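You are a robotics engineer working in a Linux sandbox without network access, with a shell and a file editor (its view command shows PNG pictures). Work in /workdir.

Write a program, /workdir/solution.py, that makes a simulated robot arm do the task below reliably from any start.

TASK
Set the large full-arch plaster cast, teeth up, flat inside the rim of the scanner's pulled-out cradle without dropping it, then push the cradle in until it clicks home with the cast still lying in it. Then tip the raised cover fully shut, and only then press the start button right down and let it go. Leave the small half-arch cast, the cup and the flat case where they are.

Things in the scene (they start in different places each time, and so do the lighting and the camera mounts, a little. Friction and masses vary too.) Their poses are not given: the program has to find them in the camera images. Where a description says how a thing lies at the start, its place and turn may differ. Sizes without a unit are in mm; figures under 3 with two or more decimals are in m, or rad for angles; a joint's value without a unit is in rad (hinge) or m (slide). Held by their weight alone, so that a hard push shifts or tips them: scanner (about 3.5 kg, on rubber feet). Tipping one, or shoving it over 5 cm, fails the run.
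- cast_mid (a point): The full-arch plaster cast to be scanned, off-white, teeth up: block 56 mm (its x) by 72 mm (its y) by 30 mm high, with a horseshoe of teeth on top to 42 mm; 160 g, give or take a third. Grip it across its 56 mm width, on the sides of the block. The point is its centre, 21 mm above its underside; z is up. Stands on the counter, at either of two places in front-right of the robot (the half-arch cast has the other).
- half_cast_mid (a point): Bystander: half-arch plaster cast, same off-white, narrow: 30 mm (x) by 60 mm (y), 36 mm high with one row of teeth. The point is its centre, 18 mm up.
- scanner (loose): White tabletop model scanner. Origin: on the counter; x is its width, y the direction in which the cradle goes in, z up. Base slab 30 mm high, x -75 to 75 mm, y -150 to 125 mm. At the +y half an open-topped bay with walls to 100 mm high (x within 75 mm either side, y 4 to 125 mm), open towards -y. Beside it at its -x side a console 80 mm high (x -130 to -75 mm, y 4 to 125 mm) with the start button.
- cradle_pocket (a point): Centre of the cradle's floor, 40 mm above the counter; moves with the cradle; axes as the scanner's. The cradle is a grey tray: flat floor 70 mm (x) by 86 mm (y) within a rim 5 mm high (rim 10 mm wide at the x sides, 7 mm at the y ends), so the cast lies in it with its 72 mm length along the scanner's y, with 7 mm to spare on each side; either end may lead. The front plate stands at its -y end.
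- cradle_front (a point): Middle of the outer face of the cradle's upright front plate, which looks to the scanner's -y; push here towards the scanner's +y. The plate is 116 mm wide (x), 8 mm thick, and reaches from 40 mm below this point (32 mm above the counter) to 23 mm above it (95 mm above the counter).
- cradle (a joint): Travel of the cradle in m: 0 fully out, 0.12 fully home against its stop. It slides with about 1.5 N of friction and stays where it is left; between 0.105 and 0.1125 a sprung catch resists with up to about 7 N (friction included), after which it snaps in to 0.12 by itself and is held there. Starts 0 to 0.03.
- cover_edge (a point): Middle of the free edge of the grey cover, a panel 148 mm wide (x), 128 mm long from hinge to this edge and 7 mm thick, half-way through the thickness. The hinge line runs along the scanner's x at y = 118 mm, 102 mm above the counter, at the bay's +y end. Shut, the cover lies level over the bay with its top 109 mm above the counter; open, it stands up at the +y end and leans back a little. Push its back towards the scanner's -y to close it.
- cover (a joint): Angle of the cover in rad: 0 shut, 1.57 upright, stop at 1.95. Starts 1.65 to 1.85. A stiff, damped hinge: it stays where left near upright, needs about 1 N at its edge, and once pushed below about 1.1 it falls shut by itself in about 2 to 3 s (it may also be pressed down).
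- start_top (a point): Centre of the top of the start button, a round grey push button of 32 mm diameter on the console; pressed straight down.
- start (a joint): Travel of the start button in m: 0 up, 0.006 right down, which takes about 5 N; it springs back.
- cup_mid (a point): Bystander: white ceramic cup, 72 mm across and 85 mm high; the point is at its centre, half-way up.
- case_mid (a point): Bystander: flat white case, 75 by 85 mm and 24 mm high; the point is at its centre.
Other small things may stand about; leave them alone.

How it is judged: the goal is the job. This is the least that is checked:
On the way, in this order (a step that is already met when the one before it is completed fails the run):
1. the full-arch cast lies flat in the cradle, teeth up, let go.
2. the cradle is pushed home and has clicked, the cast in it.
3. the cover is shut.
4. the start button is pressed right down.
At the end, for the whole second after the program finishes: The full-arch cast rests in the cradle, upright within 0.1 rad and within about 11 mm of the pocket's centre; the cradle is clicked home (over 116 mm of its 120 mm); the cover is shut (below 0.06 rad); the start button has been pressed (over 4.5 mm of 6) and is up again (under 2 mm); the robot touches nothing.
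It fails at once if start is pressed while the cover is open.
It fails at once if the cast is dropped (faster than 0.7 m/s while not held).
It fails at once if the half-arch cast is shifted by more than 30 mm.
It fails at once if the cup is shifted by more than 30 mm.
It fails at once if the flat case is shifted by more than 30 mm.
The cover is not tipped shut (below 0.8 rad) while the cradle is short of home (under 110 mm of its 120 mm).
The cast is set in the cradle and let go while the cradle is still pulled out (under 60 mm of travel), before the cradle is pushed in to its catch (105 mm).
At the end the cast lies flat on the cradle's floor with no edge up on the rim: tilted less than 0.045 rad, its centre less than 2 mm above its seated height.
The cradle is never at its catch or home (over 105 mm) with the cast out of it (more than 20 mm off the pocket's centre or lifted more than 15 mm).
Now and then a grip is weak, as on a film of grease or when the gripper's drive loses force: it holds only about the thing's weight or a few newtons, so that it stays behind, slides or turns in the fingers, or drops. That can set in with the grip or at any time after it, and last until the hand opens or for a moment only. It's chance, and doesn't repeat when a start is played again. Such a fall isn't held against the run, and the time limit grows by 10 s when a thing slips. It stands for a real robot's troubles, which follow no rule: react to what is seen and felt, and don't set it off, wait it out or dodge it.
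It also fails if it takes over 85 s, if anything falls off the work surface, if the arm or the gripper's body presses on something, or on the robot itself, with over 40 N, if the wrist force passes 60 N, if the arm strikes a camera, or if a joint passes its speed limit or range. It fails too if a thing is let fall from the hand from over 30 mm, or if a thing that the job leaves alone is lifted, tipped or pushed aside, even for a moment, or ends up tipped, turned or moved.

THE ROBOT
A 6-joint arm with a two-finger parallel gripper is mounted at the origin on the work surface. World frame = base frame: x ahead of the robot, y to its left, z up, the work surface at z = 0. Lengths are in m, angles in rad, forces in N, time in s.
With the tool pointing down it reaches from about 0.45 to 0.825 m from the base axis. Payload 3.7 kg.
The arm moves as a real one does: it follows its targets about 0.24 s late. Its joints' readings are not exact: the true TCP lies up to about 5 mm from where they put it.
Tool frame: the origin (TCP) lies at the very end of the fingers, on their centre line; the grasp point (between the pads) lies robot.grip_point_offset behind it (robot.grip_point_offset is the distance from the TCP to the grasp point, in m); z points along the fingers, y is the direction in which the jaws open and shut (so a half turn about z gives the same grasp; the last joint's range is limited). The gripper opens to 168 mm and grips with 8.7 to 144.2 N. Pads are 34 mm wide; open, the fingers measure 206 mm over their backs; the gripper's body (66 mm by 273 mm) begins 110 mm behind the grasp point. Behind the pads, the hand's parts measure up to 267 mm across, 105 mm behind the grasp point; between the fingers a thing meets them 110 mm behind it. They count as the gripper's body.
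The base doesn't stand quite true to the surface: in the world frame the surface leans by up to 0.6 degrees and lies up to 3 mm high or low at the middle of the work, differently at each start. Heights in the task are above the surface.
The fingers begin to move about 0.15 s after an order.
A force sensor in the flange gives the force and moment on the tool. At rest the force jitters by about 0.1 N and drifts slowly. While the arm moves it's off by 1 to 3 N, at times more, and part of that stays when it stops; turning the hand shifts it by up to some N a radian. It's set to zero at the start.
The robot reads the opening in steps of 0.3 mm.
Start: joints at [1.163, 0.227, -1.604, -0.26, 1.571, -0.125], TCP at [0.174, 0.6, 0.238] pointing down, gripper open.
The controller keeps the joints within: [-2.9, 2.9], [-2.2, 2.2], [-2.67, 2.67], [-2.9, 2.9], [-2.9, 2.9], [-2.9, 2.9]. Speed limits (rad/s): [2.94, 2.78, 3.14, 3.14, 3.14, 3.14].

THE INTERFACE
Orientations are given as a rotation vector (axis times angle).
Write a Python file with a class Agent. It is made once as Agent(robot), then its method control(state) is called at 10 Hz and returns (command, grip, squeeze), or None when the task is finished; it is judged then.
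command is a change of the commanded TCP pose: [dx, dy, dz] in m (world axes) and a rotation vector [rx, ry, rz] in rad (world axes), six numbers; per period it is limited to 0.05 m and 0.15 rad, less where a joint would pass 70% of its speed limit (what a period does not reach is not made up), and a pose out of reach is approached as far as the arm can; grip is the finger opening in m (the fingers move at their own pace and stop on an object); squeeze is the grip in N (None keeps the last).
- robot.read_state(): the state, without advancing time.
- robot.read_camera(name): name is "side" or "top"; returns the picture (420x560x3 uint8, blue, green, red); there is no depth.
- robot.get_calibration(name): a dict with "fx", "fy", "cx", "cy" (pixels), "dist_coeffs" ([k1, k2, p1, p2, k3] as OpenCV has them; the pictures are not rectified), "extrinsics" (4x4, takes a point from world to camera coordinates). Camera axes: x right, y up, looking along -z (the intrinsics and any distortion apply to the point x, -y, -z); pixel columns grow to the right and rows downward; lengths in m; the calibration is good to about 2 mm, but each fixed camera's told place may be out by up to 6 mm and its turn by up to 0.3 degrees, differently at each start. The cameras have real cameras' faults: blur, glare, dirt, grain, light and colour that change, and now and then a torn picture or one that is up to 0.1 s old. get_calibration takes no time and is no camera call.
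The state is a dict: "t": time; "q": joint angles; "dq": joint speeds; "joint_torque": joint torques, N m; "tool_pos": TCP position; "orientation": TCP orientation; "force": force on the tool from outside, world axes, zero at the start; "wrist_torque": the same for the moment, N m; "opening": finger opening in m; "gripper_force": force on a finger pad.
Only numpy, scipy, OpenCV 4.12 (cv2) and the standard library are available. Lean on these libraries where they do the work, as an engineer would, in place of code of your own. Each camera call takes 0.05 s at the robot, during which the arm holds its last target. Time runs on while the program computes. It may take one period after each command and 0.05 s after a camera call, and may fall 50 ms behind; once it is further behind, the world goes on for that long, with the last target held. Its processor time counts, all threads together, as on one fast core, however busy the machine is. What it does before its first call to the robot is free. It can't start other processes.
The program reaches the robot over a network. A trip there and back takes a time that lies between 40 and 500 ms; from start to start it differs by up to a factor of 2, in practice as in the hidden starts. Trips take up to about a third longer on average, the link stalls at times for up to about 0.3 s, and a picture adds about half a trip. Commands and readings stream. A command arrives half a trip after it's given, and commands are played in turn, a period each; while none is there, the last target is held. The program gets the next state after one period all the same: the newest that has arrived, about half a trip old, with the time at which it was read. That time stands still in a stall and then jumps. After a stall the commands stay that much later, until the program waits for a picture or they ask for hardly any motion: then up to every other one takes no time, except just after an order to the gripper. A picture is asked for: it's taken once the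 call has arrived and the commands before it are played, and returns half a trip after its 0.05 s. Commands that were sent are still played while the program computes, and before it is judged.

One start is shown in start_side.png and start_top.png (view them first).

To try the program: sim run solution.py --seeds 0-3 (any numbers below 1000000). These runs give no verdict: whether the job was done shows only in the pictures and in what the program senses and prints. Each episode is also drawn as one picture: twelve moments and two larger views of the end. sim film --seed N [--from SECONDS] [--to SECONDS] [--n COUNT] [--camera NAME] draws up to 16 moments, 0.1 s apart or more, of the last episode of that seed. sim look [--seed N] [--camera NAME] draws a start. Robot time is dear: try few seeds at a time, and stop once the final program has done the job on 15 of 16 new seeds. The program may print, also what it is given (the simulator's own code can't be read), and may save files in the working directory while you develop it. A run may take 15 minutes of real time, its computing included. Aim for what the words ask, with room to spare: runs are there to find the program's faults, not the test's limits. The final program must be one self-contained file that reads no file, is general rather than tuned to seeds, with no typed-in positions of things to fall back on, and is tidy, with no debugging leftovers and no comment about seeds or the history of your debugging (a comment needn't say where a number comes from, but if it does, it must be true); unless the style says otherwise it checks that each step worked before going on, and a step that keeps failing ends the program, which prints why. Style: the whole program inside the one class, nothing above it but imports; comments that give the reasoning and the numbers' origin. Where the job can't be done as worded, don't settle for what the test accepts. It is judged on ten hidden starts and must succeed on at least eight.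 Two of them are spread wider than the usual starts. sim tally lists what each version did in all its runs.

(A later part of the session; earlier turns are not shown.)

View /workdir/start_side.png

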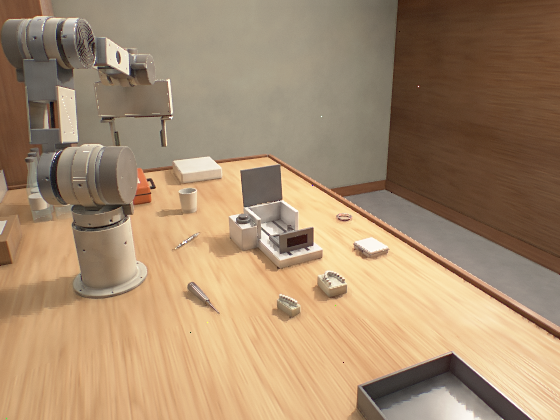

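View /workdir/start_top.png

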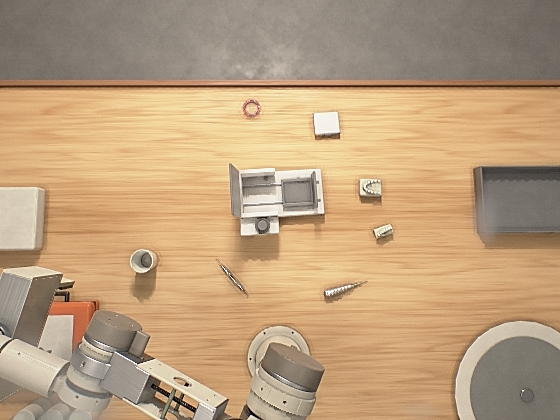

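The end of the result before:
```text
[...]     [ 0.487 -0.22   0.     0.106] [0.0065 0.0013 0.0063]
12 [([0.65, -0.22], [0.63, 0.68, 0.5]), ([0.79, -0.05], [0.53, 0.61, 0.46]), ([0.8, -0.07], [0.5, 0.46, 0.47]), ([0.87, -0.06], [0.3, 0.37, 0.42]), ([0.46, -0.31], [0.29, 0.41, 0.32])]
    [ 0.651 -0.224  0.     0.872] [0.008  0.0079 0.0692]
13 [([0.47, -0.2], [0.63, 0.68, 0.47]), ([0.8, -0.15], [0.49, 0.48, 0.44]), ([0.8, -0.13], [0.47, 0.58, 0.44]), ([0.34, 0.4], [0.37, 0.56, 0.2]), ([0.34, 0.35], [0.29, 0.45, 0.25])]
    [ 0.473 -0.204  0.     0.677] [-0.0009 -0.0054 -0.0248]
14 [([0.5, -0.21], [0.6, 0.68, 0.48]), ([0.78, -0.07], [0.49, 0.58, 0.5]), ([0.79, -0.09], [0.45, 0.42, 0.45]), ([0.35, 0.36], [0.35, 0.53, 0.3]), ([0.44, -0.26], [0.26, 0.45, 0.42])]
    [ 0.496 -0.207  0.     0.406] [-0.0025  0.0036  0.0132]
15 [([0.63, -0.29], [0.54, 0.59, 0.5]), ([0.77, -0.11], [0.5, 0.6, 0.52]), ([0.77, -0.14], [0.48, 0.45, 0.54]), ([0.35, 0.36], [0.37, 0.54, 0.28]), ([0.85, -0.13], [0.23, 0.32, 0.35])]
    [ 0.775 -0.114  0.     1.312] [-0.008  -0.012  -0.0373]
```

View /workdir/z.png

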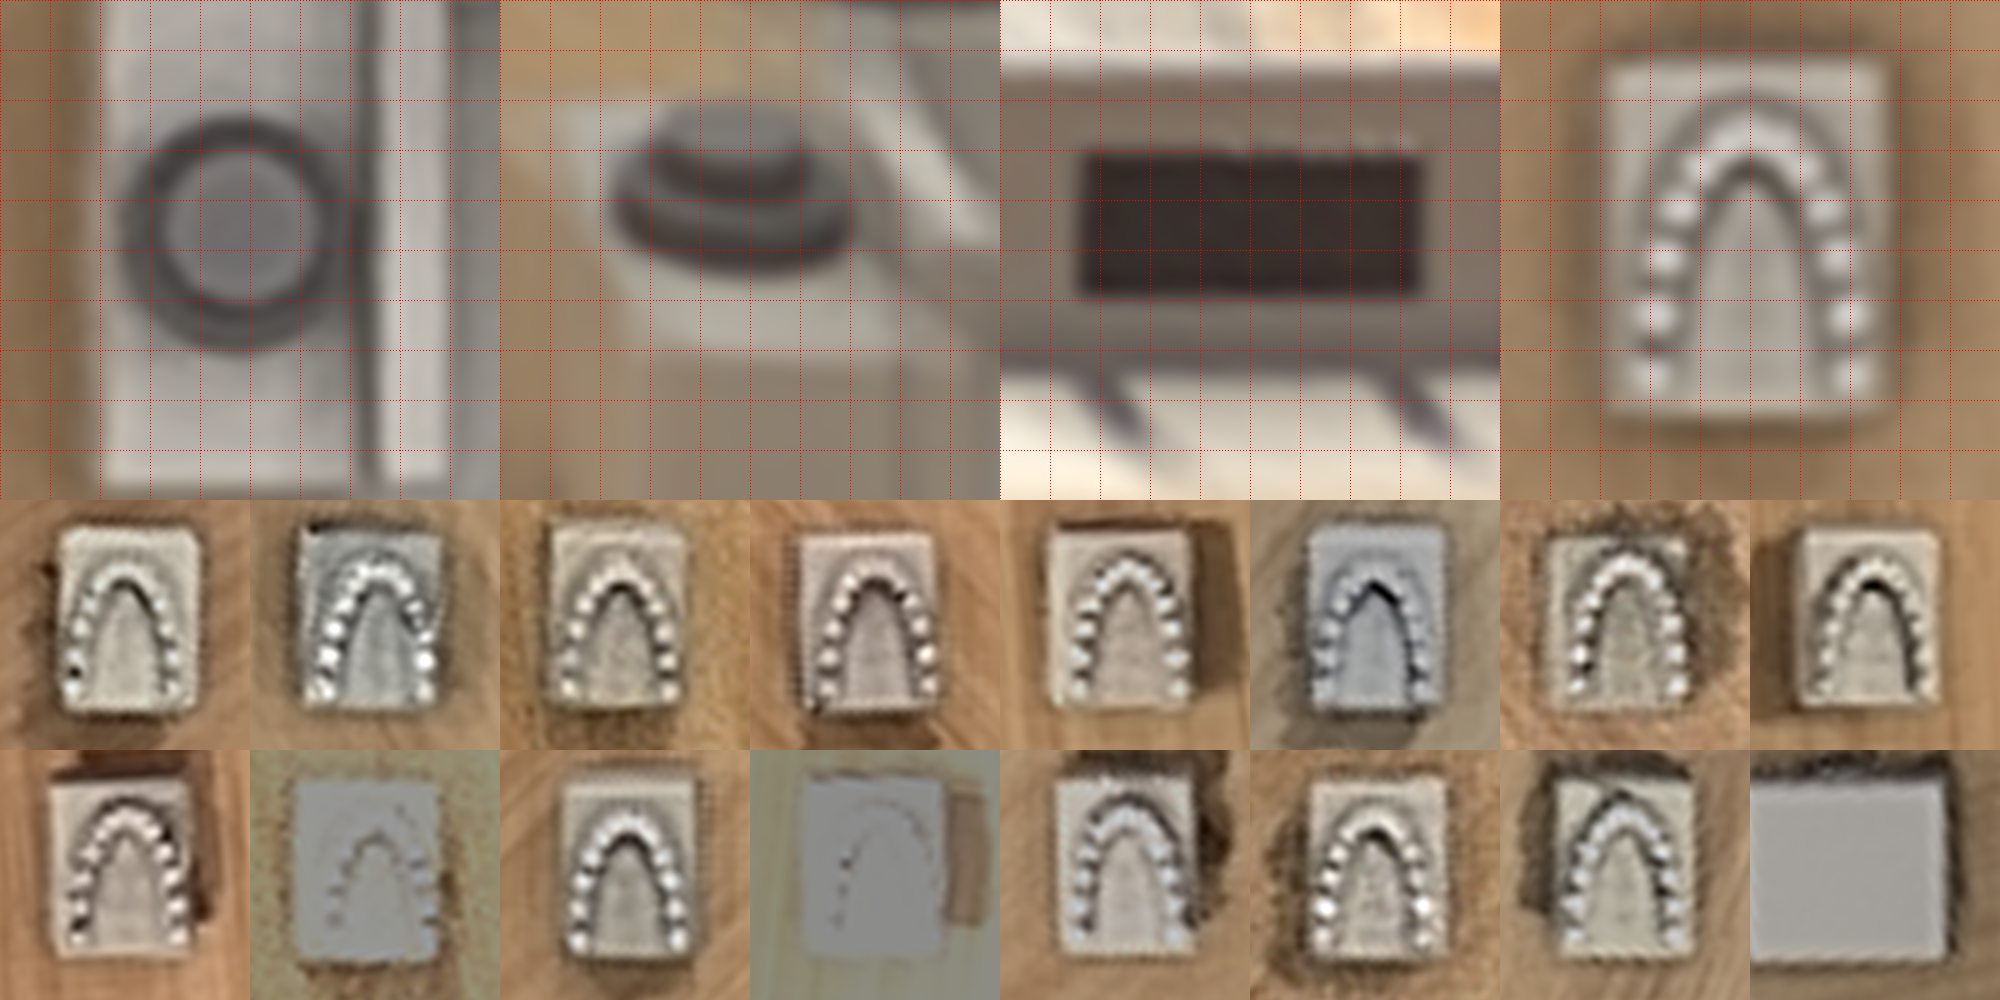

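```bash
cd /workdir; (cat vis.py; cat <<'E'
import pickle
class Agent:
    def __init__(s,r): s.r=r; s.g=None; s.log=[]; s.grip=.168; s.sq=None; s.tag=''; s.pics=[]
    def control(s,st):
        s.st=st
        if s.g is None: s.g=s.run()
        c=next(s.g,None)
        if c is None:
            pickle.dump((s.log,s.pics),open('/workdir/exp.pkl','wb')); return None
        s.log.append((s.tag,st,s.p.copy(),s.grip))
        return c,s.grip,s.sq
    def step(s,p,yaw):
        R=Rot.from_euler('z',yaw)*Rot.from_euler('y',np.pi)
        c=np.r_[p-s.p,(R*s.R.inv()).as_rotvec()]; s.p=np.array(p);s.R=R;s.yaw=yaw; return c
    def move(s,p,yaw,T,lin=False):
        p0,y0=s.p.copy(),s.yaw;n=int(T*10)
        for i in range(1,n+1):
            u=i/n; u=u if lin else u*u*(3-2*u)
            yield s.step(p0+u*(p-p0),y0+u*(yaw-y0))
    def wait(s,T):
        for _ in range(int(T*10)): yield np.zeros(6)
    def snap(s): s.pics.append([s.r.read_camera(n) for n in('side','top')])
    def run(s):
        c=camera(s.r.get_calibration('top'));setimg(c,[s.r.read_camera('top') for _ in range(3)])
        p=coarse(c,BODY,BODY_B,.06,np.arange(-.8,.81,.06),(.6,.05),3,1.3)[0][0]
        V=visible(BODY,BODY_B,c,p)
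        x,v=fit(lambda X:edge(c,place(V,np.insert(X,2,0,1))).mean(1),p[[0,1,3]],[.02,.02,.08]);p=np.insert(x,2,0)
        W=lambda *a: Rot.from_euler('z',p[3]).apply(a)+p[:3]
        s.p=s.st['tool_pos'].copy();s.R=Rot.from_rotvec(s.st['orientation']);ya=s.R.apply([0,1,0]);s.yaw=np.arctan2(ya[1],ya[0])-np.pi/2
        yaw=p[3]-1.5*np.pi; yp=-.0605-.054
        s.tag='go'
        yield from s.move(np.array([.48,.4,.32]),s.yaw-1,2)
        yield from s.move(W(0,yp,.30),yaw,2.5)
        s.grip=.08; s.sq=10
        yield from s.move(W(0,yp,.11),yaw,1.5)
        yield from s.wait(1); s.snap()
        s.tag='z';f0=s.st['force']
        while s.st['force'][2]-f0[2]<4 and s.p[2]>.08: yield s.step(s.p-[0,0,.0004],yaw)
        yield from s.wait(1)
        yield from s.move(s.p+[0,0,.012],yaw,.6)
        s.tag='open';s.grip=.168
        yield from s.wait(1.5)
        yield from s.move(s.p-[0,0,.028],yaw,.8)
        yield from s.wait(1);s.snap()
        s.tag='close'; s.sq=8.7; f0=s.st['force']
        while s.grip>.11 and np.linalg.norm(s.st['force']-f0)<3:
            s.grip-=.002; yield np.zeros(6)
        yield from s.wait(1);s.grip=.168
        yield from s.wait(.8)
        yield from s.move(W(0,yp,.13),yaw,.8)
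        s.tag='shut';s.grip=0
        yield from s.wait(2);s.snap()
E
) > exp1.py; sim run exp1.py --seeds 1; python3 -c "
import pickle,numpy as np,cv2
np.set_printoptions(suppress=True,linewidth=200)
L,P=pickle.load(open('exp.pkl','rb'))
for i,(tag,st,p,g) in enumerate(L):
    if tag=='go' and i%3: continue
    print(tag,'%.2f'%st['t'],(p*1e3).round(1),((st['tool_pos']-p)*1e3).round(1),st['force'].round(1),'%.1f %.1f %.1f'%(g*1e3,st['opening']*1e3,st['gripper_force']),st['q'].round(2) if tag=='go' else st['wrist_torque'].round(2))
cv2.imwrite('z.png',cv2.vconcat([cv2.hconcat([cv2.resize(x[0][90:290,210:380],None,fx=3.6,fy=3.6,interpolation=cv2.INTER_CUBIC) for x in P]),cv2.resize(cv2.hconcat([x[1] for x in P]),(1836,459))]))
"; ls pics
```

View /workdir/z.png

```text
seed 1: ran (25.56 s, 0.33 s of it while the program computed)
  peaks (forces smoothed over 0.04 s; joint_speed as a share of its limit): {'wrist_N': 21.51, 'joint_speed': 0.18}
seed 1 drawn, picture: /workdir/pics/film_19_1.png
1 run
go 0.00 [176.5 598.6 238.6] [-2.2  1.5 -0.6] [0. 0. 0.] 168.0 168.1 0.0 [ 1.16  0.23 -1.6  -0.26  1.57 -0.13]
go 1.11 [206.1 579.2 246.5] [-31.3  20.7  -8.2] [-0.8  0.7 -0.5] 168.0 168.1 0.0 [ 1.16  0.23 -1.6  -0.26  1.57 -0.12]
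go 1.42 [260.4 543.7 261.1] [-66.8  44.3 -17.3] [-0.6  1.  -0.6] 168.0 168.1 0.0 [ 1.13  0.2  -1.62 -0.25  1.57 -0.1 ]
go 1.72 [327.2 500.  279. ] [-87.5  58.4 -22.6] [-1.9  0.1 -0.5] 168.0 168.1 0.0 [ 1.04  0.16 -1.63 -0.22  1.57 -0.04]
go 2.02 [393.9 456.4 296.9] [-92.3  61.1 -24.7] [-2.   0.1 -0.8] 168.0 168.1 0.0 [ 0.91  0.13 -1.62 -0.17  1.57  0.04]
go 2.32 [448.2 420.8 311.5] [-79.5  52.7 -20.5] [-1.4  0.   0.6] 168.0 168.1 0.0 [ 0.78  0.12 -1.57 -0.12  1.57  0.13]
go 2.62 [477.8 401.5 319.4] [-49.6  32.6 -12.2] [-1.5 -0.3  1.1] 168.0 168.1 0.0 [ 0.66  0.15 -1.49 -0.07  1.57  0.21]
go 2.92 [482.3 391.5 319.6] [-14.8  16.9  -2.6] [-3.  -1.  -0.3] 168.0 168.1 0.0 [ 0.59  0.18 -1.42 -0.03  1.57  0.26]
go 3.22 [493.  351.4 317.9] [-13.5  46.6   1.7] [-3.   1.1  0.1] 168.0 168.1 0.0 [ 0.57  0.19 -1.4  -0.02  1.57  0.29]
go 3.52 [510.3 287.1 315.2] [-21.8  81.3   4. ] [-5.1  1.3  0.2] 168.0 168.1 0.0 [ 0.52  0.15 -1.44 -0.02  1.57  0.35]
go 3.82 [531.4 208.2 311.8] [-27.4 104.7   5.5] [-3.5  1.4 -0.6] 168.0 168.1 0.0 [ 0.42  0.1  -1.51 -0.04  1.57  0.45]
go 4.12 [553.8 124.6 308.2] [-29.8 115.1   6.3] [-4.6  1.   0.9] 168.0 168.1 0.0 [ 0.29  0.04 -1.58 -0.05  1.57  0.58]
go 4.42 [575.   45.7 304.8] [-28.9 111.9   6.3] [-5.3  1.4  0.3] 168.0 168.1 0.0 [ 0.14  0.02 -1.61 -0.06  1.57  0.72]
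go 4.72 [592.2 -18.6 302.1] [-25.4  95.1   5.3] [-5.4  2.6  0.2] 168.0 168.1 0.0 [-0.    0.03 -1.61 -0.07  1.57  0.87]
go 5.02 [603.  -58.7 300.4] [-17.7  64.6   3.8] [-5.5  3.3  1.2] 168.0 168.1 0.0 [-0.12  0.07 -1.58 -0.08  1.57  1.  ]
go 5.32 [605.2 -67.2 297.6] [-6.9 22.9  4.1] [-5.7  4.   0.7] 80.0 168.1 0.0 [-0.2   0.12 -1.53 -0.08  1.57  1.1 ]
go 5.62 [605.2 -67.2 266.7] [-0.7  3.1 33.1] [-6.   4.9 -0.8] 80.0 163.6 0.0 [-0.23  0.14 -1.51 -0.09  1.57  1.14]
go 5.92 [605.2 -67.2 214.5] [ 0.6  0.8 66.4] [-6.   5.1  0.6] 80.0 118.9 0.0 [-0.24  0.15 -1.56 -0.15  1.57  1.15]
go 6.22 [605.2 -67.2 159.3] [ 0.9  0.5 77.1] [-5.3  5.5  1.5] 80.0 80.9 0.0 [-0.24  0.18 -1.67 -0.28  1.57  1.15]
go 6.52 [605.2 -67.2 119.2] [ 0.8  0.5 62.2] [-5.6  4.5  0.2] 80.0 80.0 0.0 [-0.24  0.24 -1.77 -0.44  1.57  1.15]
go 6.82 [605.2 -67.2 110. ] [-0.   0.7 24.1] [-5.4  5.4 -1.5] 80.0 80.0 0.0 [-0.24  0.31 -1.84 -0.58  1.57  1.15]
go 7.12 [605.2 -67.2 110. ] [-0.2  0.4  3. ] [-6.1  5.   0. ] 80.0 80.0 0.0 [-0.24  0.35 -1.87 -0.65  1.57  1.15]
go 7.42 [605.2 -67.2 110. ] [0.4 0.1 1.5] [-6.   4.5  0.3] 80.0 80.0 0.0 [-0.24  0.35 -1.87 -0.66  1.57  1.15]
go 7.72 [605.2 -67.2 110. ] [0.1 0.1 0.7] [-5.5  4.8  0.7] 80.0 80.0 0.0 [-0.24  0.35 -1.87 -0.66  1.57  1.15]
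z 7.82 [605.2 -67.2 109.6] [0.1 0.1 1. ] [-5.5  4.7  0.8] 80.0 80.0 0.0 [-0.02  0.01 -0.1 ]
z 8.29 [605.2 -67.2 109.2] [0.1 0.1 1.3] [-5.4  4.8  0.8] 80.0 80.0 0.0 [-0.01  0.02 -0.09]
z 8.39 [605.2 -67.2 108.8] [0.1 0.1 1.7] [-5.3  4.6  0.7] 80.0 80.0 0.0 [-0.01  0.02 -0.09]
z 8.49 [605.2 -67.2 108.4] [0.1 0.1 2. ] [-5.1  4.8  0.7] 80.0 80.0 0.0 [-0.02  0.01 -0.1 ]
z 8.59 [605.2 -67.2 108. ] [0.1 0.1 2.1] [-5.4  4.8  0.7] 80.0 80.0 0.0 [-0.02  0.01 -0.09]
z 8.69 [605.2 -67.2 107.6] [0.1 0.2 2.1] [-5.6  4.7  0.6] 80.0 80.0 0.0 [-0.01  0.01 -0.1 ]
z 8.79 [605.2 -67.2 107.2] [0.1 0.2 2.1] [-5.4  5.2  0.5] 80.0 80.0 0.0 [-0.01  0.02 -0.1 ]
z 8.89 [605.2 -67.2 106.8] [0.1 0.2 2.1] [-5.5  4.6  0.8] 80.0 80.0 0.0 [-0.02  0.02 -0.1 ]
z 8.99 [605.2 -67.2 106.4] [0.1 0.2 2.2] [-5.5  5.2  0.3] 80.0 80.0 0.0 [-0.01  0.01 -0.1 ]
z 9.09 [605.2 -67.2 106. ] [0.1 0.2 2.2] [-5.4  4.7  0.3] 80.0 80.0 0.0 [-0.01  0.01 -0.1 ]
z 9.19 [605.2 -67.2 105.6] [0.1 0.2 2.2] [-5.3  4.6  0.8] 80.0 80.0 0.0 [-0.02  0.02 -0.1 ]
z 9.29 [605.2 -67.2 105.2] [0.1 0.2 2.2] [-5.6  5.5  0.5] 80.0 80.0 0.0 [-0.02  0.01 -0.1 ]
z 9.39 [605.2 -67.2 104.8] [0.1 0.2 2.2] [-5.6  5.   0.4] 80.0 80.0 0.0 [-0.01  0.01 -0.09]
z 9.49 [605.2 -67.2 104.4] [0.1 0.2 2.2] [-5.3  5.   0.3] 80.0 80.0 0.0 [-0.    0.01 -0.09]
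z 9.59 [605.2 -67.2 104. ] [0.1 0.2 2.2] [-5.3  5.1  0.6] 80.0 80.0 0.0 [-0.01  0.02 -0.09]
z 9.69 [605.2 -67.2 103.6] [0.1 0.2 2.2] [-4.9  5.1  0.7] 80.0 80.0 0.0 [-0.01  0.01 -0.09]
z 9.78 [605.2 -67.2 103.2] [0.1 0.2 2.2] [-5.4  4.8  0.7] 80.0 80.0 0.0 [-0.01  0.01 -0.1 ]
z 9.89 [605.2 -67.2 102.8] [0.1 0.2 2.2] [-5.4  4.8  0.5] 80.0 80.0 0.0 [-0.01  0.02 -0.1 ]
z 9.99 [605.2 -67.2 102.4] [0.1 0.2 2.2] [-6.   4.6  0. ] 80.0 80.0 0.0 [-0.01  0.01 -0.1 ]
z 10.09 [605.2 -67.2 102. ] [0.1 0.2 2.2] [-5.3  4.8  0.4] 80.0 80.0 0.0 [-0.01  0.01 -0.1 ]
z 10.19 [605.2 -67.2 101.6] [0.1 0.2 2.2] [-5.   5.   0.5] 80.0 80.0 0.0 [-0.02  0.01 -0.09]
z 10.29 [605.2 -67.2 101.2] [0.1 0.2 2.2] [-4.8  4.6  0.3] 80.0 80.0 0.0 [-0.    0.01 -0.09]
z 10.39 [605.2 -67.2 100.8] [0.1 0.2 2.2] [-5.3  4.6  0.3] 80.0 80.0 0.0 [-0.01  0.02 -0.09]
z 10.49 [605.2 -67.2 100.4] [0.1 0.2 2.2] [-5.1  4.9  0.5] 80.0 80.0 0.0 [-0.01  0.01 -0.09]
z 10.59 [605.2 -67.2 100. ] [0.1 0.2 2.2] [-5.1  5.   0.3] 80.0 80.0 0.0 [-0.01  0.01 -0.09]
z 10.69 [605.2 -67.2  99.6] [0.1 0.2 2.2] [-5.1  4.7  0.2] 80.0 80.0 0.0 [-0.01  0.01 -0.09]
z 10.79 [605.2 -67.2  99.2] [0.1 0.2 2.2] [-4.9  4.7  0.6] 80.0 80.0 0.0 [-0.02  0.01 -0.09]
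z 10.89 [605.2 -67.2  98.8] [0.1 0.2 2.2] [-4.8  5.   0.4] 80.0 80.0 0.0 [-0.01  0.01 -0.08]
z 10.99 [605.2 -67.2  98.4] [0.1 0.2 2.2] [-4.6  4.8  0.2] 80.0 80.0 0.0 [-0.01  0.01 -0.09]
z 11.09 [605.2 -67.2  98. ] [0.1 0.2 2.2] [-5.   4.8  0.2] 80.0 80.0 0.0 [-0.    0.01 -0.09]
z 11.19 [605.2 -67.2  97.6] [0.1 0.2 2.2] [-5.   5.   0.4] 80.0 80.0 0.0 [-0.01  0.02 -0.09]
z 11.29 [605.2 -67.2  97.2] [0.1 0.2 2.2] [-4.8  4.4  0.2] 80.0 80.0 0.0 [-0.01  0.01 -0.09]
z 11.39 [605.2 -67.2  96.8] [0.1 0.2 2.2] [-4.6  4.7  0.2] 80.0 80.0 0.0 [-0.01  0.01 -0.08]
z 11.49 [605.2 -67.2  96.4] [0.1 0.2 2.2] [-4.8  4.5  0.2] 80.0 80.0 0.0 [-0.01  0.01 -0.09]
z 11.59 [605.2 -67.2  96. ] [0.1 0.2 2.2] [-5.3  4.5  1.1] 80.0 80.0 0.5 [-0.04  0.1  -0.09]
z 11.69 [605.2 -67.2  96. ] [0.2 0.1 2. ] [-9.1  4.9  6.6] 80.0 80.0 3.3 [-0.02  1.36 -0.15]
z 11.79 [605.2 -67.2  96. ] [0.4 0.1 1.9] [-12.8   4.7  11.4] 80.0 80.0 5.7 [-0.17  2.53 -0.17]
z 11.89 [605.2 -67.2  96. ] [ 0.5 -0.3  1.8] [-14.5   4.2  14.9] 80.0 80.0 7.4 [-0.33  3.13 -0.14]
z 11.99 [605.2 -67.2  96. ] [ 0.5 -0.6  1.8] [-15.7   3.6  17.1] 80.0 80.0 8.4 [-0.44  3.52 -0.12]
z 12.09 [605.2 -67.2  96. ] [ 0.6 -0.7  1.8] [-16.2   3.8  17.7] 80.0 80.0 8.7 [-0.47  3.63 -0.12]
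z 12.19 [605.2 -67.2  96. ] [ 0.6 -0.8  1.8] [-16.6   3.9  18. ] 80.0 80.0 8.9 [-0.5   3.74 -0.12]
z 12.29 [605.2 -67.2  96. ] [ 0.6 -0.8  1.8] [-16.6   3.9  18.3] 80.0 80.0 8.9 [-0.5   3.77 -0.11]
z 12.39 [605.2 -67.2  96. ] [ 0.6 -0.8  1.7] [-16.6   3.7  18. ] 80.0 80.0 9.0 [-0.51  3.79 -0.11]
z 12.49 [605.2 -67.2  96. ] [ 0.6 -0.8  1.7] [-16.8   3.8  18.5] 80.0 80.0 9.0 [-0.51  3.8  -0.11]
z 12.59 [605.2 -67.2  96. ] [ 0.6 -0.8  1.8] [-16.8   4.2  18.3] 80.0 80.0 9.0 [-0.51  3.8  -0.11]
z 12.69 [605.2 -67.2  96.9] [ 0.6 -0.8  0.9] [-17.    4.   18.6] 80.0 80.0 9.0 [-0.51  3.8  -0.11]
z 12.79 [605.2 -67.2  99.1] [ 0.6 -0.8 -1.4] [-16.9   4.   18.3] 80.0 80.0 9.0 [-0.51  3.8  -0.11]
z 12.89 [605.2 -67.2 102. ] [ 0.6 -0.8 -4.2] [-16.8   3.7  18.2] 80.0 80.0 9.0 [-0.51  3.8  -0.11]
z 12.99 [605.2 -67.2 104.9] [ 0.6 -0.8 -7.1] [-16.7   3.9  18.5] 80.0 80.0 9.0 [-0.51  3.79 -0.12]
z 13.09 [605.2 -67.2 107.1] [ 0.4 -0.7 -9.2] [-5.5  3.3  8.4] 80.0 80.0 4.2 [-0.62  0.33 -0.17]
z 13.19 [605.2 -67.2 108. ] [-0.7  0.2 -9.7] [-5.9  4.9 -0.5] 80.0 80.0 0.0 [ 0.01  0.03 -0.1 ]
open 13.29 [605.2 -67.2 108. ] [-1.   0.3 -7.5] [-5.1  5.3 -0.2] 168.0 80.0 0.0 [ 0.    0.03 -0.09]
open 13.39 [605.2 -67.2 108. ] [-0.2  0.1 -3.9] [-5.3  5.1  0. ] 168.0 80.0 0.0 [-0.   -0.01 -0.1 ]
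open 13.49 [605.2 -67.2 108. ] [ 0.2  0.  -1.3] [-5.4  5.1  0.3] 168.0 80.0 0.0 [-0.   0.  -0.1]
open 13.59 [605.2 -67.2 108. ] [ 0.2  0.  -0.1] [-5.   4.6  0. ] 168.0 84.2 0.0 [ 0.01  0.01 -0.1 ]
open 13.69 [605.2 -67.2 108. ] [0.  0.1 0.1] [-5.1  5.  -0.3] 168.0 98.2 0.0 [ 0.01  0.01 -0.09]
open 13.79 [605.2 -67.2 108. ] [-0.1  0.1  0.1] [-5.   5.3 -0.8] 168.0 113.7 0.0 [ 0.01  0.02 -0.09]
open 13.89 [605.2 -67.2 108. ] [-0.   0.1  0.2] [-5.1  5.1 -0.8] 168.0 129.2 0.0 [ 0.01  0.01 -0.09]
open 13.99 [605.2 -67.2 108. ] [0.  0.1 0.3] [-4.8  5.1 -0.6] 168.0 144.7 0.0 [ 0.01  0.01 -0.09]
open 14.09 [605.2 -67.2 108. ] [0.1 0.1 0.4] [-5.4  5.1 -0.3] 168.0 160.2 0.0 [ 0.01  0.02 -0.09]
open 14.19 [605.2 -67.2 108. ] [0.1 0.1 0.5] [-5.2  5.1 -0.3] 168.0 167.2 0.0 [ 0.01  0.01 -0.09]
open 14.29 [605.2 -67.2 108. ] [0.1 0.2 0.5] [-5.1  5.5 -0.3] 168.0 167.8 0.0 [ 0.01  0.01 -0.1 ]
open 14.39 [605.2 -67.2 108. ] [0.1 0.2 0.5] [-5.2  5.1 -0.7] 168.0 168.1 0.0 [ 0.01  0.01 -0.09]
open 14.49 [605.2 -67.2 108. ] [0.1 0.2 0.5] [-5.3  5.1 -0.2] 168.0 168.1 0.0 [ 0.01  0.01 -0.1 ]
open 14.59 [605.2 -67.2 108. ] [0.1 0.3 0.5] [-5.3  5.2 -0.6] 168.0 168.1 0.0 [ 0.01  0.02 -0.09]
open 14.69 [605.2 -67.2 108. ] [0.1 0.3 0.5] [-5.4  4.9 -0.8] 168.0 168.1 0.0 [ 0.01  0.02 -0.1 ]
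open 14.79 [605.2 -67.2 106.8] [0.1 0.2 1.7] [-5.3  5.  -0.6] 168.0 168.1 0.0 [ 0.01  0.01 -0.09]
open 14.88 [605.2 -67.2 103.6] [0.1 0.2 4.9] [-5.3  5.2 -0.6] 168.0 168.1 0.0 [ 0.01  0.01 -0.1 ]
open 14.99 [605.2 -67.2  99.1] [0.1 0.2 9.4] [-5.3  5.4 -0.6] 168.0 168.1 0.0 [ 0.    0.01 -0.09]
open 15.09 [605.2 -67.2  94. ] [ 0.2  0.2 14.6] [-5.7  4.9 -0.5] 168.0 168.1 0.0 [ 0.02  0.05 -0.1 ]
open 15.18 [605.2 -67.2  88.9] [ 1.2 -0.  19.7] [-5.2  4.7  0.3] 168.0 168.1 0.0 [-0.01 -0.02 -0.1 ]
open 15.29 [605.2 -67.2  84.4] [ 1.1  0.  20.9] [-5.6  5.2  0.3] 168.0 168.1 0.0 [ 0.    0.01 -0.1 ]
open 15.39 [605.2 -67.2  81.2] [ 0.5  0.1 19. ] [-5.2  4.7  0.4] 168.0 168.1 0.0 [-0.    0.02 -0.1 ]
open 15.49 [605.2 -67.2  80. ] [ 0.1  0.2 15. ] [-5.3  4.5  0.2] 168.0 168.1 0.0 [-0.01  0.02 -0.1 ]
open 15.59 [605.2 -67.2  80. ] [-0.   0.2 10. ] [-5.8  4.6 -0.2] 168.0 168.1 0.0 [-0.01  0.01 -0.1 ]
open 15.69 [605.2 -67.2  80. ] [-0.1  0.2  5.8] [-5.2  5.  -0.3] 168.0 168.1 0.0 [-0.01  0.   -0.1 ]
open 15.79 [605.2 -67.2  80. ] [-0.2  0.3  2.9] [-5.4  5.  -0.4] 168.0 168.1 0.0 [-0.01  0.01 -0.1 ]
open 15.89 [605.2 -67.2  80. ] [-0.1  0.2  1.5] [-5.9  4.9 -0.5] 168.0 168.1 0.0 [-0.    0.02 -0.11]
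open 15.99 [605.2 -67.2  80. ] [0.1 0.2 1.2] [-5.8  4.6  0.1] 168.0 168.1 0.0 [-0.01  0.01 -0.11]
open 16.09 [605.2 -67.2  80. ] [0.3 0.1 1.1] [-6.1  4.5  0.3] 168.0 168.1 0.0 [-0.01  0.01 -0.11]
open 16.19 [605.2 -67.2  80. ] [0.2 0.1 1. ] [-5.9  4.5  0.5] 168.0 168.1 0.0 [-0.01  0.02 -0.11]
open 16.29 [605.2 -67.2  80. ] [0.2 0.2 0.8] [-5.9  4.9  0.5] 168.0 168.1 0.0 [-0.01  0.02 -0.1 ]
open 16.39 [605.2 -67.2  80. ] [0.1 0.2 0.7] [-6.   4.8  0.3] 168.0 168.1 0.0 [-0.01  0.02 -0.11]
open 16.49 [605.2 -67.2  80. ] [0.1 0.2 0.6] [-6.1  4.8  0.7] 168.0 168.1 0.0 [-0.01  0.01 -0.1 ]
close 16.59 [605.2 -67.2  80. ] [0.1 0.2 0.6] [-5.9  4.7  0.4] 166.0 168.1 0.0 [-0.01  0.02 -0.11]
close 17.05 [605.2 -67.2  80. ] [0.1 0.2 0.5] [-6.   4.6  0.6] 164.0 168.1 0.0 [-0.02  0.02 -0.11]
close 17.15 [605.2 -67.2  80. ] [0.1 0.2 0.5] [-5.8  4.7  0.5] 162.0 168.1 0.0 [-0.02  0.01 -0.11]
close 17.25 [605.2 -67.2  80. ] [0.1 0.2 0.5] [-5.8  4.7  0.5] 160.0 166.6 0.0 [-0.01  0.01 -0.11]
close 17.35 [605.2 -67.2  80. ] [0.1 0.2 0.5] [-6.   4.8  0.3] 158.0 164.8 0.0 [-0.02  0.01 -0.11]
close 17.45 [605.2 -67.2  80. ] [0.1 0.2 0.5] [-6.   4.9  0.7] 156.0 162.6 0.0 [-0.02  0.01 -0.1 ]
close 17.55 [605.2 -67.2  80. ] [0.1 0.2 0.5] [-6.   4.6  0.5] 154.0 160.8 0.0 [-0.02  0.01 -0.11]
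close 17.65 [605.2 -67.2  80. ] [0.1 0.2 0.5] [-6.   4.7  0.4] 152.0 158.7 0.0 [-0.02  0.02 -0.11]
close 17.75 [605.2 -67.2  80. ] [0.1 0.2 0.5] [-5.7  4.5  0.7] 150.0 156.6 0.0 [-0.01  0.02 -0.11]
close 17.85 [605.2 -67.2  80. ] [0.1 0.2 0.5] [-5.8  4.8  0.6] 148.0 154.7 0.0 [-0.01  0.01 -0.11]
close 17.95 [605.2 -67.2  80. ] [0.1 0.2 0.5] [-6.   4.9  0.6] 146.0 152.6 0.0 [-0.    0.02 -0.11]
close 18.05 [605.2 -67.2  80. ] [0.1 0.2 0.5] [-6.   4.8  0.7] 144.0 150.8 0.0 [-0.01  0.02 -0.11]
close 18.15 [605.2 -67.2  80. ] [0.1 0.2 0.5] [-6.   4.7  0.3] 142.0 148.7 0.0 [-0.02  0.02 -0.1 ]
close 18.25 [605.2 -67.2  80. ] [0.1 0.2 0.5] [-5.7  4.6  0.7] 140.0 146.8 0.0 [-0.02  0.01 -0.1 ]
close 18.35 [605.2 -67.2  80. ] [0.1 0.2 0.5] [-5.7  4.7  0.6] 138.0 144.7 0.0 [-0.01  0.02 -0.11]
close 18.45 [605.2 -67.2  80. ] [0.1 0.2 0.5] [-6.2  4.9  0.6] 136.0 142.6 0.0 [-0.01  0.01 -0.11]
close 18.55 [605.2 -67.2  80. ] [0.1 0.2 0.5] [-6.   4.8  0.5] 134.0 140.8 0.0 [-0.01  0.02 -0.11]
close 18.65 [605.2 -67.2  80. ] [0.1 0.2 0.5] [-6.   4.8  0.6] 132.0 138.6 0.0 [-0.01  0.02 -0.11]
close 18.75 [605.2 -67.2  80. ] [0.1 0.2 0.5] [-5.9  4.6  0.6] 130.0 136.8 0.0 [-0.01  0.02 -0.11]
close 18.85 [605.2 -67.2  80. ] [0.1 0.2 0.5] [-5.7  4.8  0.7] 128.0 134.7 0.0 [-0.02  0.01 -0.1 ]
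close 18.95 [605.2 -67.2  80. ] [0.1 0.2 0.5] [-5.7  4.8  0.3] 126.0 132.8 0.0 [-0.02  0.01 -0.11]
close 19.05 [605.2 -67.2  80. ] [0.1 0.2 0.5] [-5.8  5.   0.5] 124.0 130.7 0.0 [-0.02  0.02 -0.11]
close 19.15 [605.2 -67.2  80. ] [0.1 0.2 0.5] [-5.9  4.6  0.4] 122.0 128.6 0.0 [-0.01  0.02 -0.11]
close 19.25 [605.2 -67.2  80. ] [0.4 0.3 0.7] [ 3.6  4.5 -5.6] 122.0 126.8 4.5 [ 0.02 -2.04 -0.1 ]
close 19.35 [605.2 -67.2  80. ] [0.5 0.4 0.7] [ 5.2  5.4 -4.7] 122.0 124.9 5.1 [ 0.13 -2.51 -0.06]
close 19.45 [605.2 -67.2  80. ] [0.5 0.4 0.7] [ 5.2  4.6 -4.9] 122.0 122.8 5.0 [ 0.09 -2.44 -0.08]
close 19.55 [605.2 -67.2  80. ] [0.5 0.4 0.7] [ 4.6  4.7 -5.2] 122.0 122.2 5.0 [ 0.05 -2.41 -0.07]
close 19.65 [605.2 -67.2  80. ] [0.5 0.4 0.7] [ 5.5  4.7 -5.4] 122.0 122.2 5.3 [ 0.09 -2.59 -0.06]
close 19.75 [605.2 -67.2  80. ] [0.5 0.4 0.7] [ 5.4  4.7 -5.3] 122.0 122.2 5.4 [ 0.1  -2.6  -0.06]
close 19.84 [605.2 -67.2  80. ] [0.5 0.4 0.7] [ 5.4  4.6 -5.3] 122.0 122.2 5.4 [ 0.1  -2.61 -0.07]
close 19.95 [605.2 -67.2  80. ] [0.5 0.4 0.7] [ 5.3  4.8 -5.3] 122.0 122.2 5.4 [ 0.1  -2.61 -0.06]
close 20.05 [605.2 -67.2  80. ] [0.5 0.4 0.7] [ 5.3  4.8 -5.3] 122.0 122.2 5.4 [ 0.1  -2.61 -0.07]
close 20.15 [605.2 -67.2  80. ] [0.5 0.4 0.7] [ 5.3  4.5 -5.5] 122.0 122.2 5.4 [ 0.09 -2.62 -0.06]
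close 20.25 [605.2 -67.2  80. ] [0.5 0.4 0.7] [ 5.6  4.6 -5.3] 168.0 122.2 5.4 [ 0.1  -2.61 -0.06]
close 20.35 [605.2 -67.2  80. ] [0.5 0.4 0.7] [ 5.5  4.6 -5.3] 168.0 122.2 5.4 [ 0.1  -2.61 -0.07]
close 20.45 [605.2 -67.2  80. ] [0.5 0.4 0.7] [ 5.5  4.8 -5.5] 168.0 122.2 5.4 [ 0.1  -2.61 -0.07]
close 20.55 [605.2 -67.2  80. ] [0.4 0.3 0.6] [-5.   4.4  0.7] 168.0 126.5 0.0 [-0.01 -0.02 -0.09]
close 20.65 [605.2 -67.2  80. ] [0.4 0.3 0.6] [-5.1  4.3  0.6] 168.0 140.1 0.0 [-0.02  0.   -0.1 ]
close 20.75 [605.2 -67.2  80. ] [0.4 0.3 0.6] [-5.2  4.1  0.6] 168.0 155.6 0.0 [-0.02  0.01 -0.09]
close 20.85 [605.2 -67.2  80. ] [0.4 0.3 0.6] [-5.3  4.2  0.5] 168.0 166.3 0.0 [-0.02  0.01 -0.09]
close 20.95 [605.2 -67.2  80. ] [0.4 0.3 0.6] [-5.2  3.9  0.5] 168.0 167.8 0.0 [-0.01  0.01 -0.09]
close 21.05 [605.2 -67.2  82.1] [ 0.4  0.3 -1.6] [-5.2  4.1  0.6] 168.0 168.1 0.0 [-0.02  0.02 -0.09]
close 21.15 [605.2 -67.2  87.8] [ 0.4  0.3 -7.2] [-5.2  4.1  0.4] 168.0 168.1 0.0 [-0.02  0.01 -0.09]
close 21.25 [605.2 -67.2  95.8] [  0.4   0.3 -15.2] [-4.9  4.1  0.6] 168.0 168.1 0.0 [-0.02  0.01 -0.09]
close 21.35 [605.2 -67.2 105. ] [ -0.4   0.5 -24.7] [-5.3  4.4 -0. ] 168.0 168.1 0.0 [-0.01 -0.01 -0.1 ]
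close 21.45 [605.2 -67.2 114.2] [ -1.4   0.7 -32.4] [-5.6  4.8 -0.9] 168.0 168.1 0.0 [ 0.    0.04 -0.1 ]
close 21.55 [605.2 -67.2 122.2] [ -0.9   0.6 -34.6] [-5.2  5.3 -0.5] 168.0 168.1 0.0 [ 0.   -0.   -0.09]
close 21.65 [605.2 -67.2 127.9] [ -0.1   0.4 -31.9] [-5.1  5.2 -0.4] 168.0 168.1 0.0 [ 0.  -0.  -0.1]
close 21.75 [605.2 -67.2 130. ] [  0.4   0.3 -25.1] [-5.   4.5 -0.1] 168.0 168.1 0.0 [ 0.    0.01 -0.09]
shut 21.85 [605.2 -67.2 130. ] [  0.6   0.2 -16.4] [-5.4  4.6  0.4] 0.0 168.1 0.0 [ 0.01  0.02 -0.1 ]
shut 21.95 [605.2 -67.2 130. ] [ 0.7  0.2 -9. ] [-5.2  4.5 -0.5] 0.0 168.1 0.0 [ 0.01  0.02 -0.09]
shut 22.05 [605.2 -67.2 130. ] [ 0.7  0.2 -3.8] [-4.8  4.5  0.4] 0.0 168.1 0.0 [-0.01  0.01 -0.09]
shut 22.15 [605.2 -67.2 130. ] [ 0.4  0.3 -1.3] [-5.2  4.9  0.2] 0.0 163.6 0.0 [-0.    0.   -0.09]
shut 22.25 [605.2 -67.2 130. ] [ 0.   0.3 -0.7] [-5.   4.8 -0.2] 0.0 149.9 0.0 [-0.01  0.01 -0.09]
shut 22.35 [605.2 -67.2 130. ] [-0.1  0.4 -0.5] [-5.1  4.6  0. ] 0.0 134.4 0.0 [ 0.    0.01 -0.09]
shut 22.45 [605.2 -67.2 130. ] [-0.1  0.4 -0.2] [-5.2  4.6 -0.4] 0.0 118.9 0.0 [-0.    0.01 -0.09]
shut 22.55 [605.2 -67.2 130. ] [-0.   0.4  0.1] [-5.3  4.7 -0. ] 0.0 103.4 0.0 [-0.01  0.   -0.1 ]
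shut 22.65 [605.2 -67.2 130. ] [0.  0.3 0.3] [-5.6  4.8 -0.1] 0.0 87.6 0.0 [-0.01  0.01 -0.1 ]
shut 22.75 [605.2 -67.2 130. ] [0.  0.3 0.4] [-5.2  5.  -0.1] 0.0 72.0 0.0 [-0.01  0.   -0.1 ]
shut 22.85 [605.2 -67.2 130. ] [0.1 0.2 0.4] [-5.1  4.7 -0.2] 0.0 56.5 0.0 [-0.01  0.01 -0.09]
shut 22.95 [605.2 -67.2 130. ] [0.1 0.2 0.5] [-5.   5.2  0.2] 0.0 40.7 0.0 [-0.    0.   -0.09]
shut 23.05 [605.2 -67.2 130. ] [0.1 0.2 0.5] [-5.3  5.3 -0.1] 0.0 25.2 0.0 [-0.01  0.01 -0.1 ]
shut 23.15 [605.2 -67.2 130. ] [0.1 0.2 0.5] [-5.6  5.1  0.3] 0.0 9.7 0.0 [-0.01  0.01 -0.09]
shut 23.25 [605.2 -67.2 130. ] [0.1 0.2 0.5] [-5.3  5.   0.3] 0.0 1.2 0.0 [-0.01  0.01 -0.09]
shut 23.35 [605.2 -67.2 130. ] [0.1 0.2 0.5] [-5.3  5.1  0.3] 0.0 0.6 0.0 [-0.    0.01 -0.1 ]
shut 23.45 [605.2 -67.2 130. ] [0.1 0.2 0.5] [-5.2  5.4  0.3] 0.0 0.6 0.0 [-0.    0.02 -0.09]
shut 23.55 [605.2 -67.2 130. ] [0.1 0.2 0.5] [-5.1  5.3  0.5] 0.0 0.6 0.0 [-0.   0.  -0.1]
shut 23.65 [605.2 -67.2 130. ] [0.1 0.2 0.5] [-5.4  5.1  0.2] 0.0 0.6 0.0 [-0.    0.   -0.09]
shut 23.75 [605.2 -67.2 130. ] [0.1 0.2 0.5] [-5.2  5.3  0.2] 0.0 0.6 0.0 [-0.    0.01 -0.1 ]
film_19_1.png
look_1.png
```

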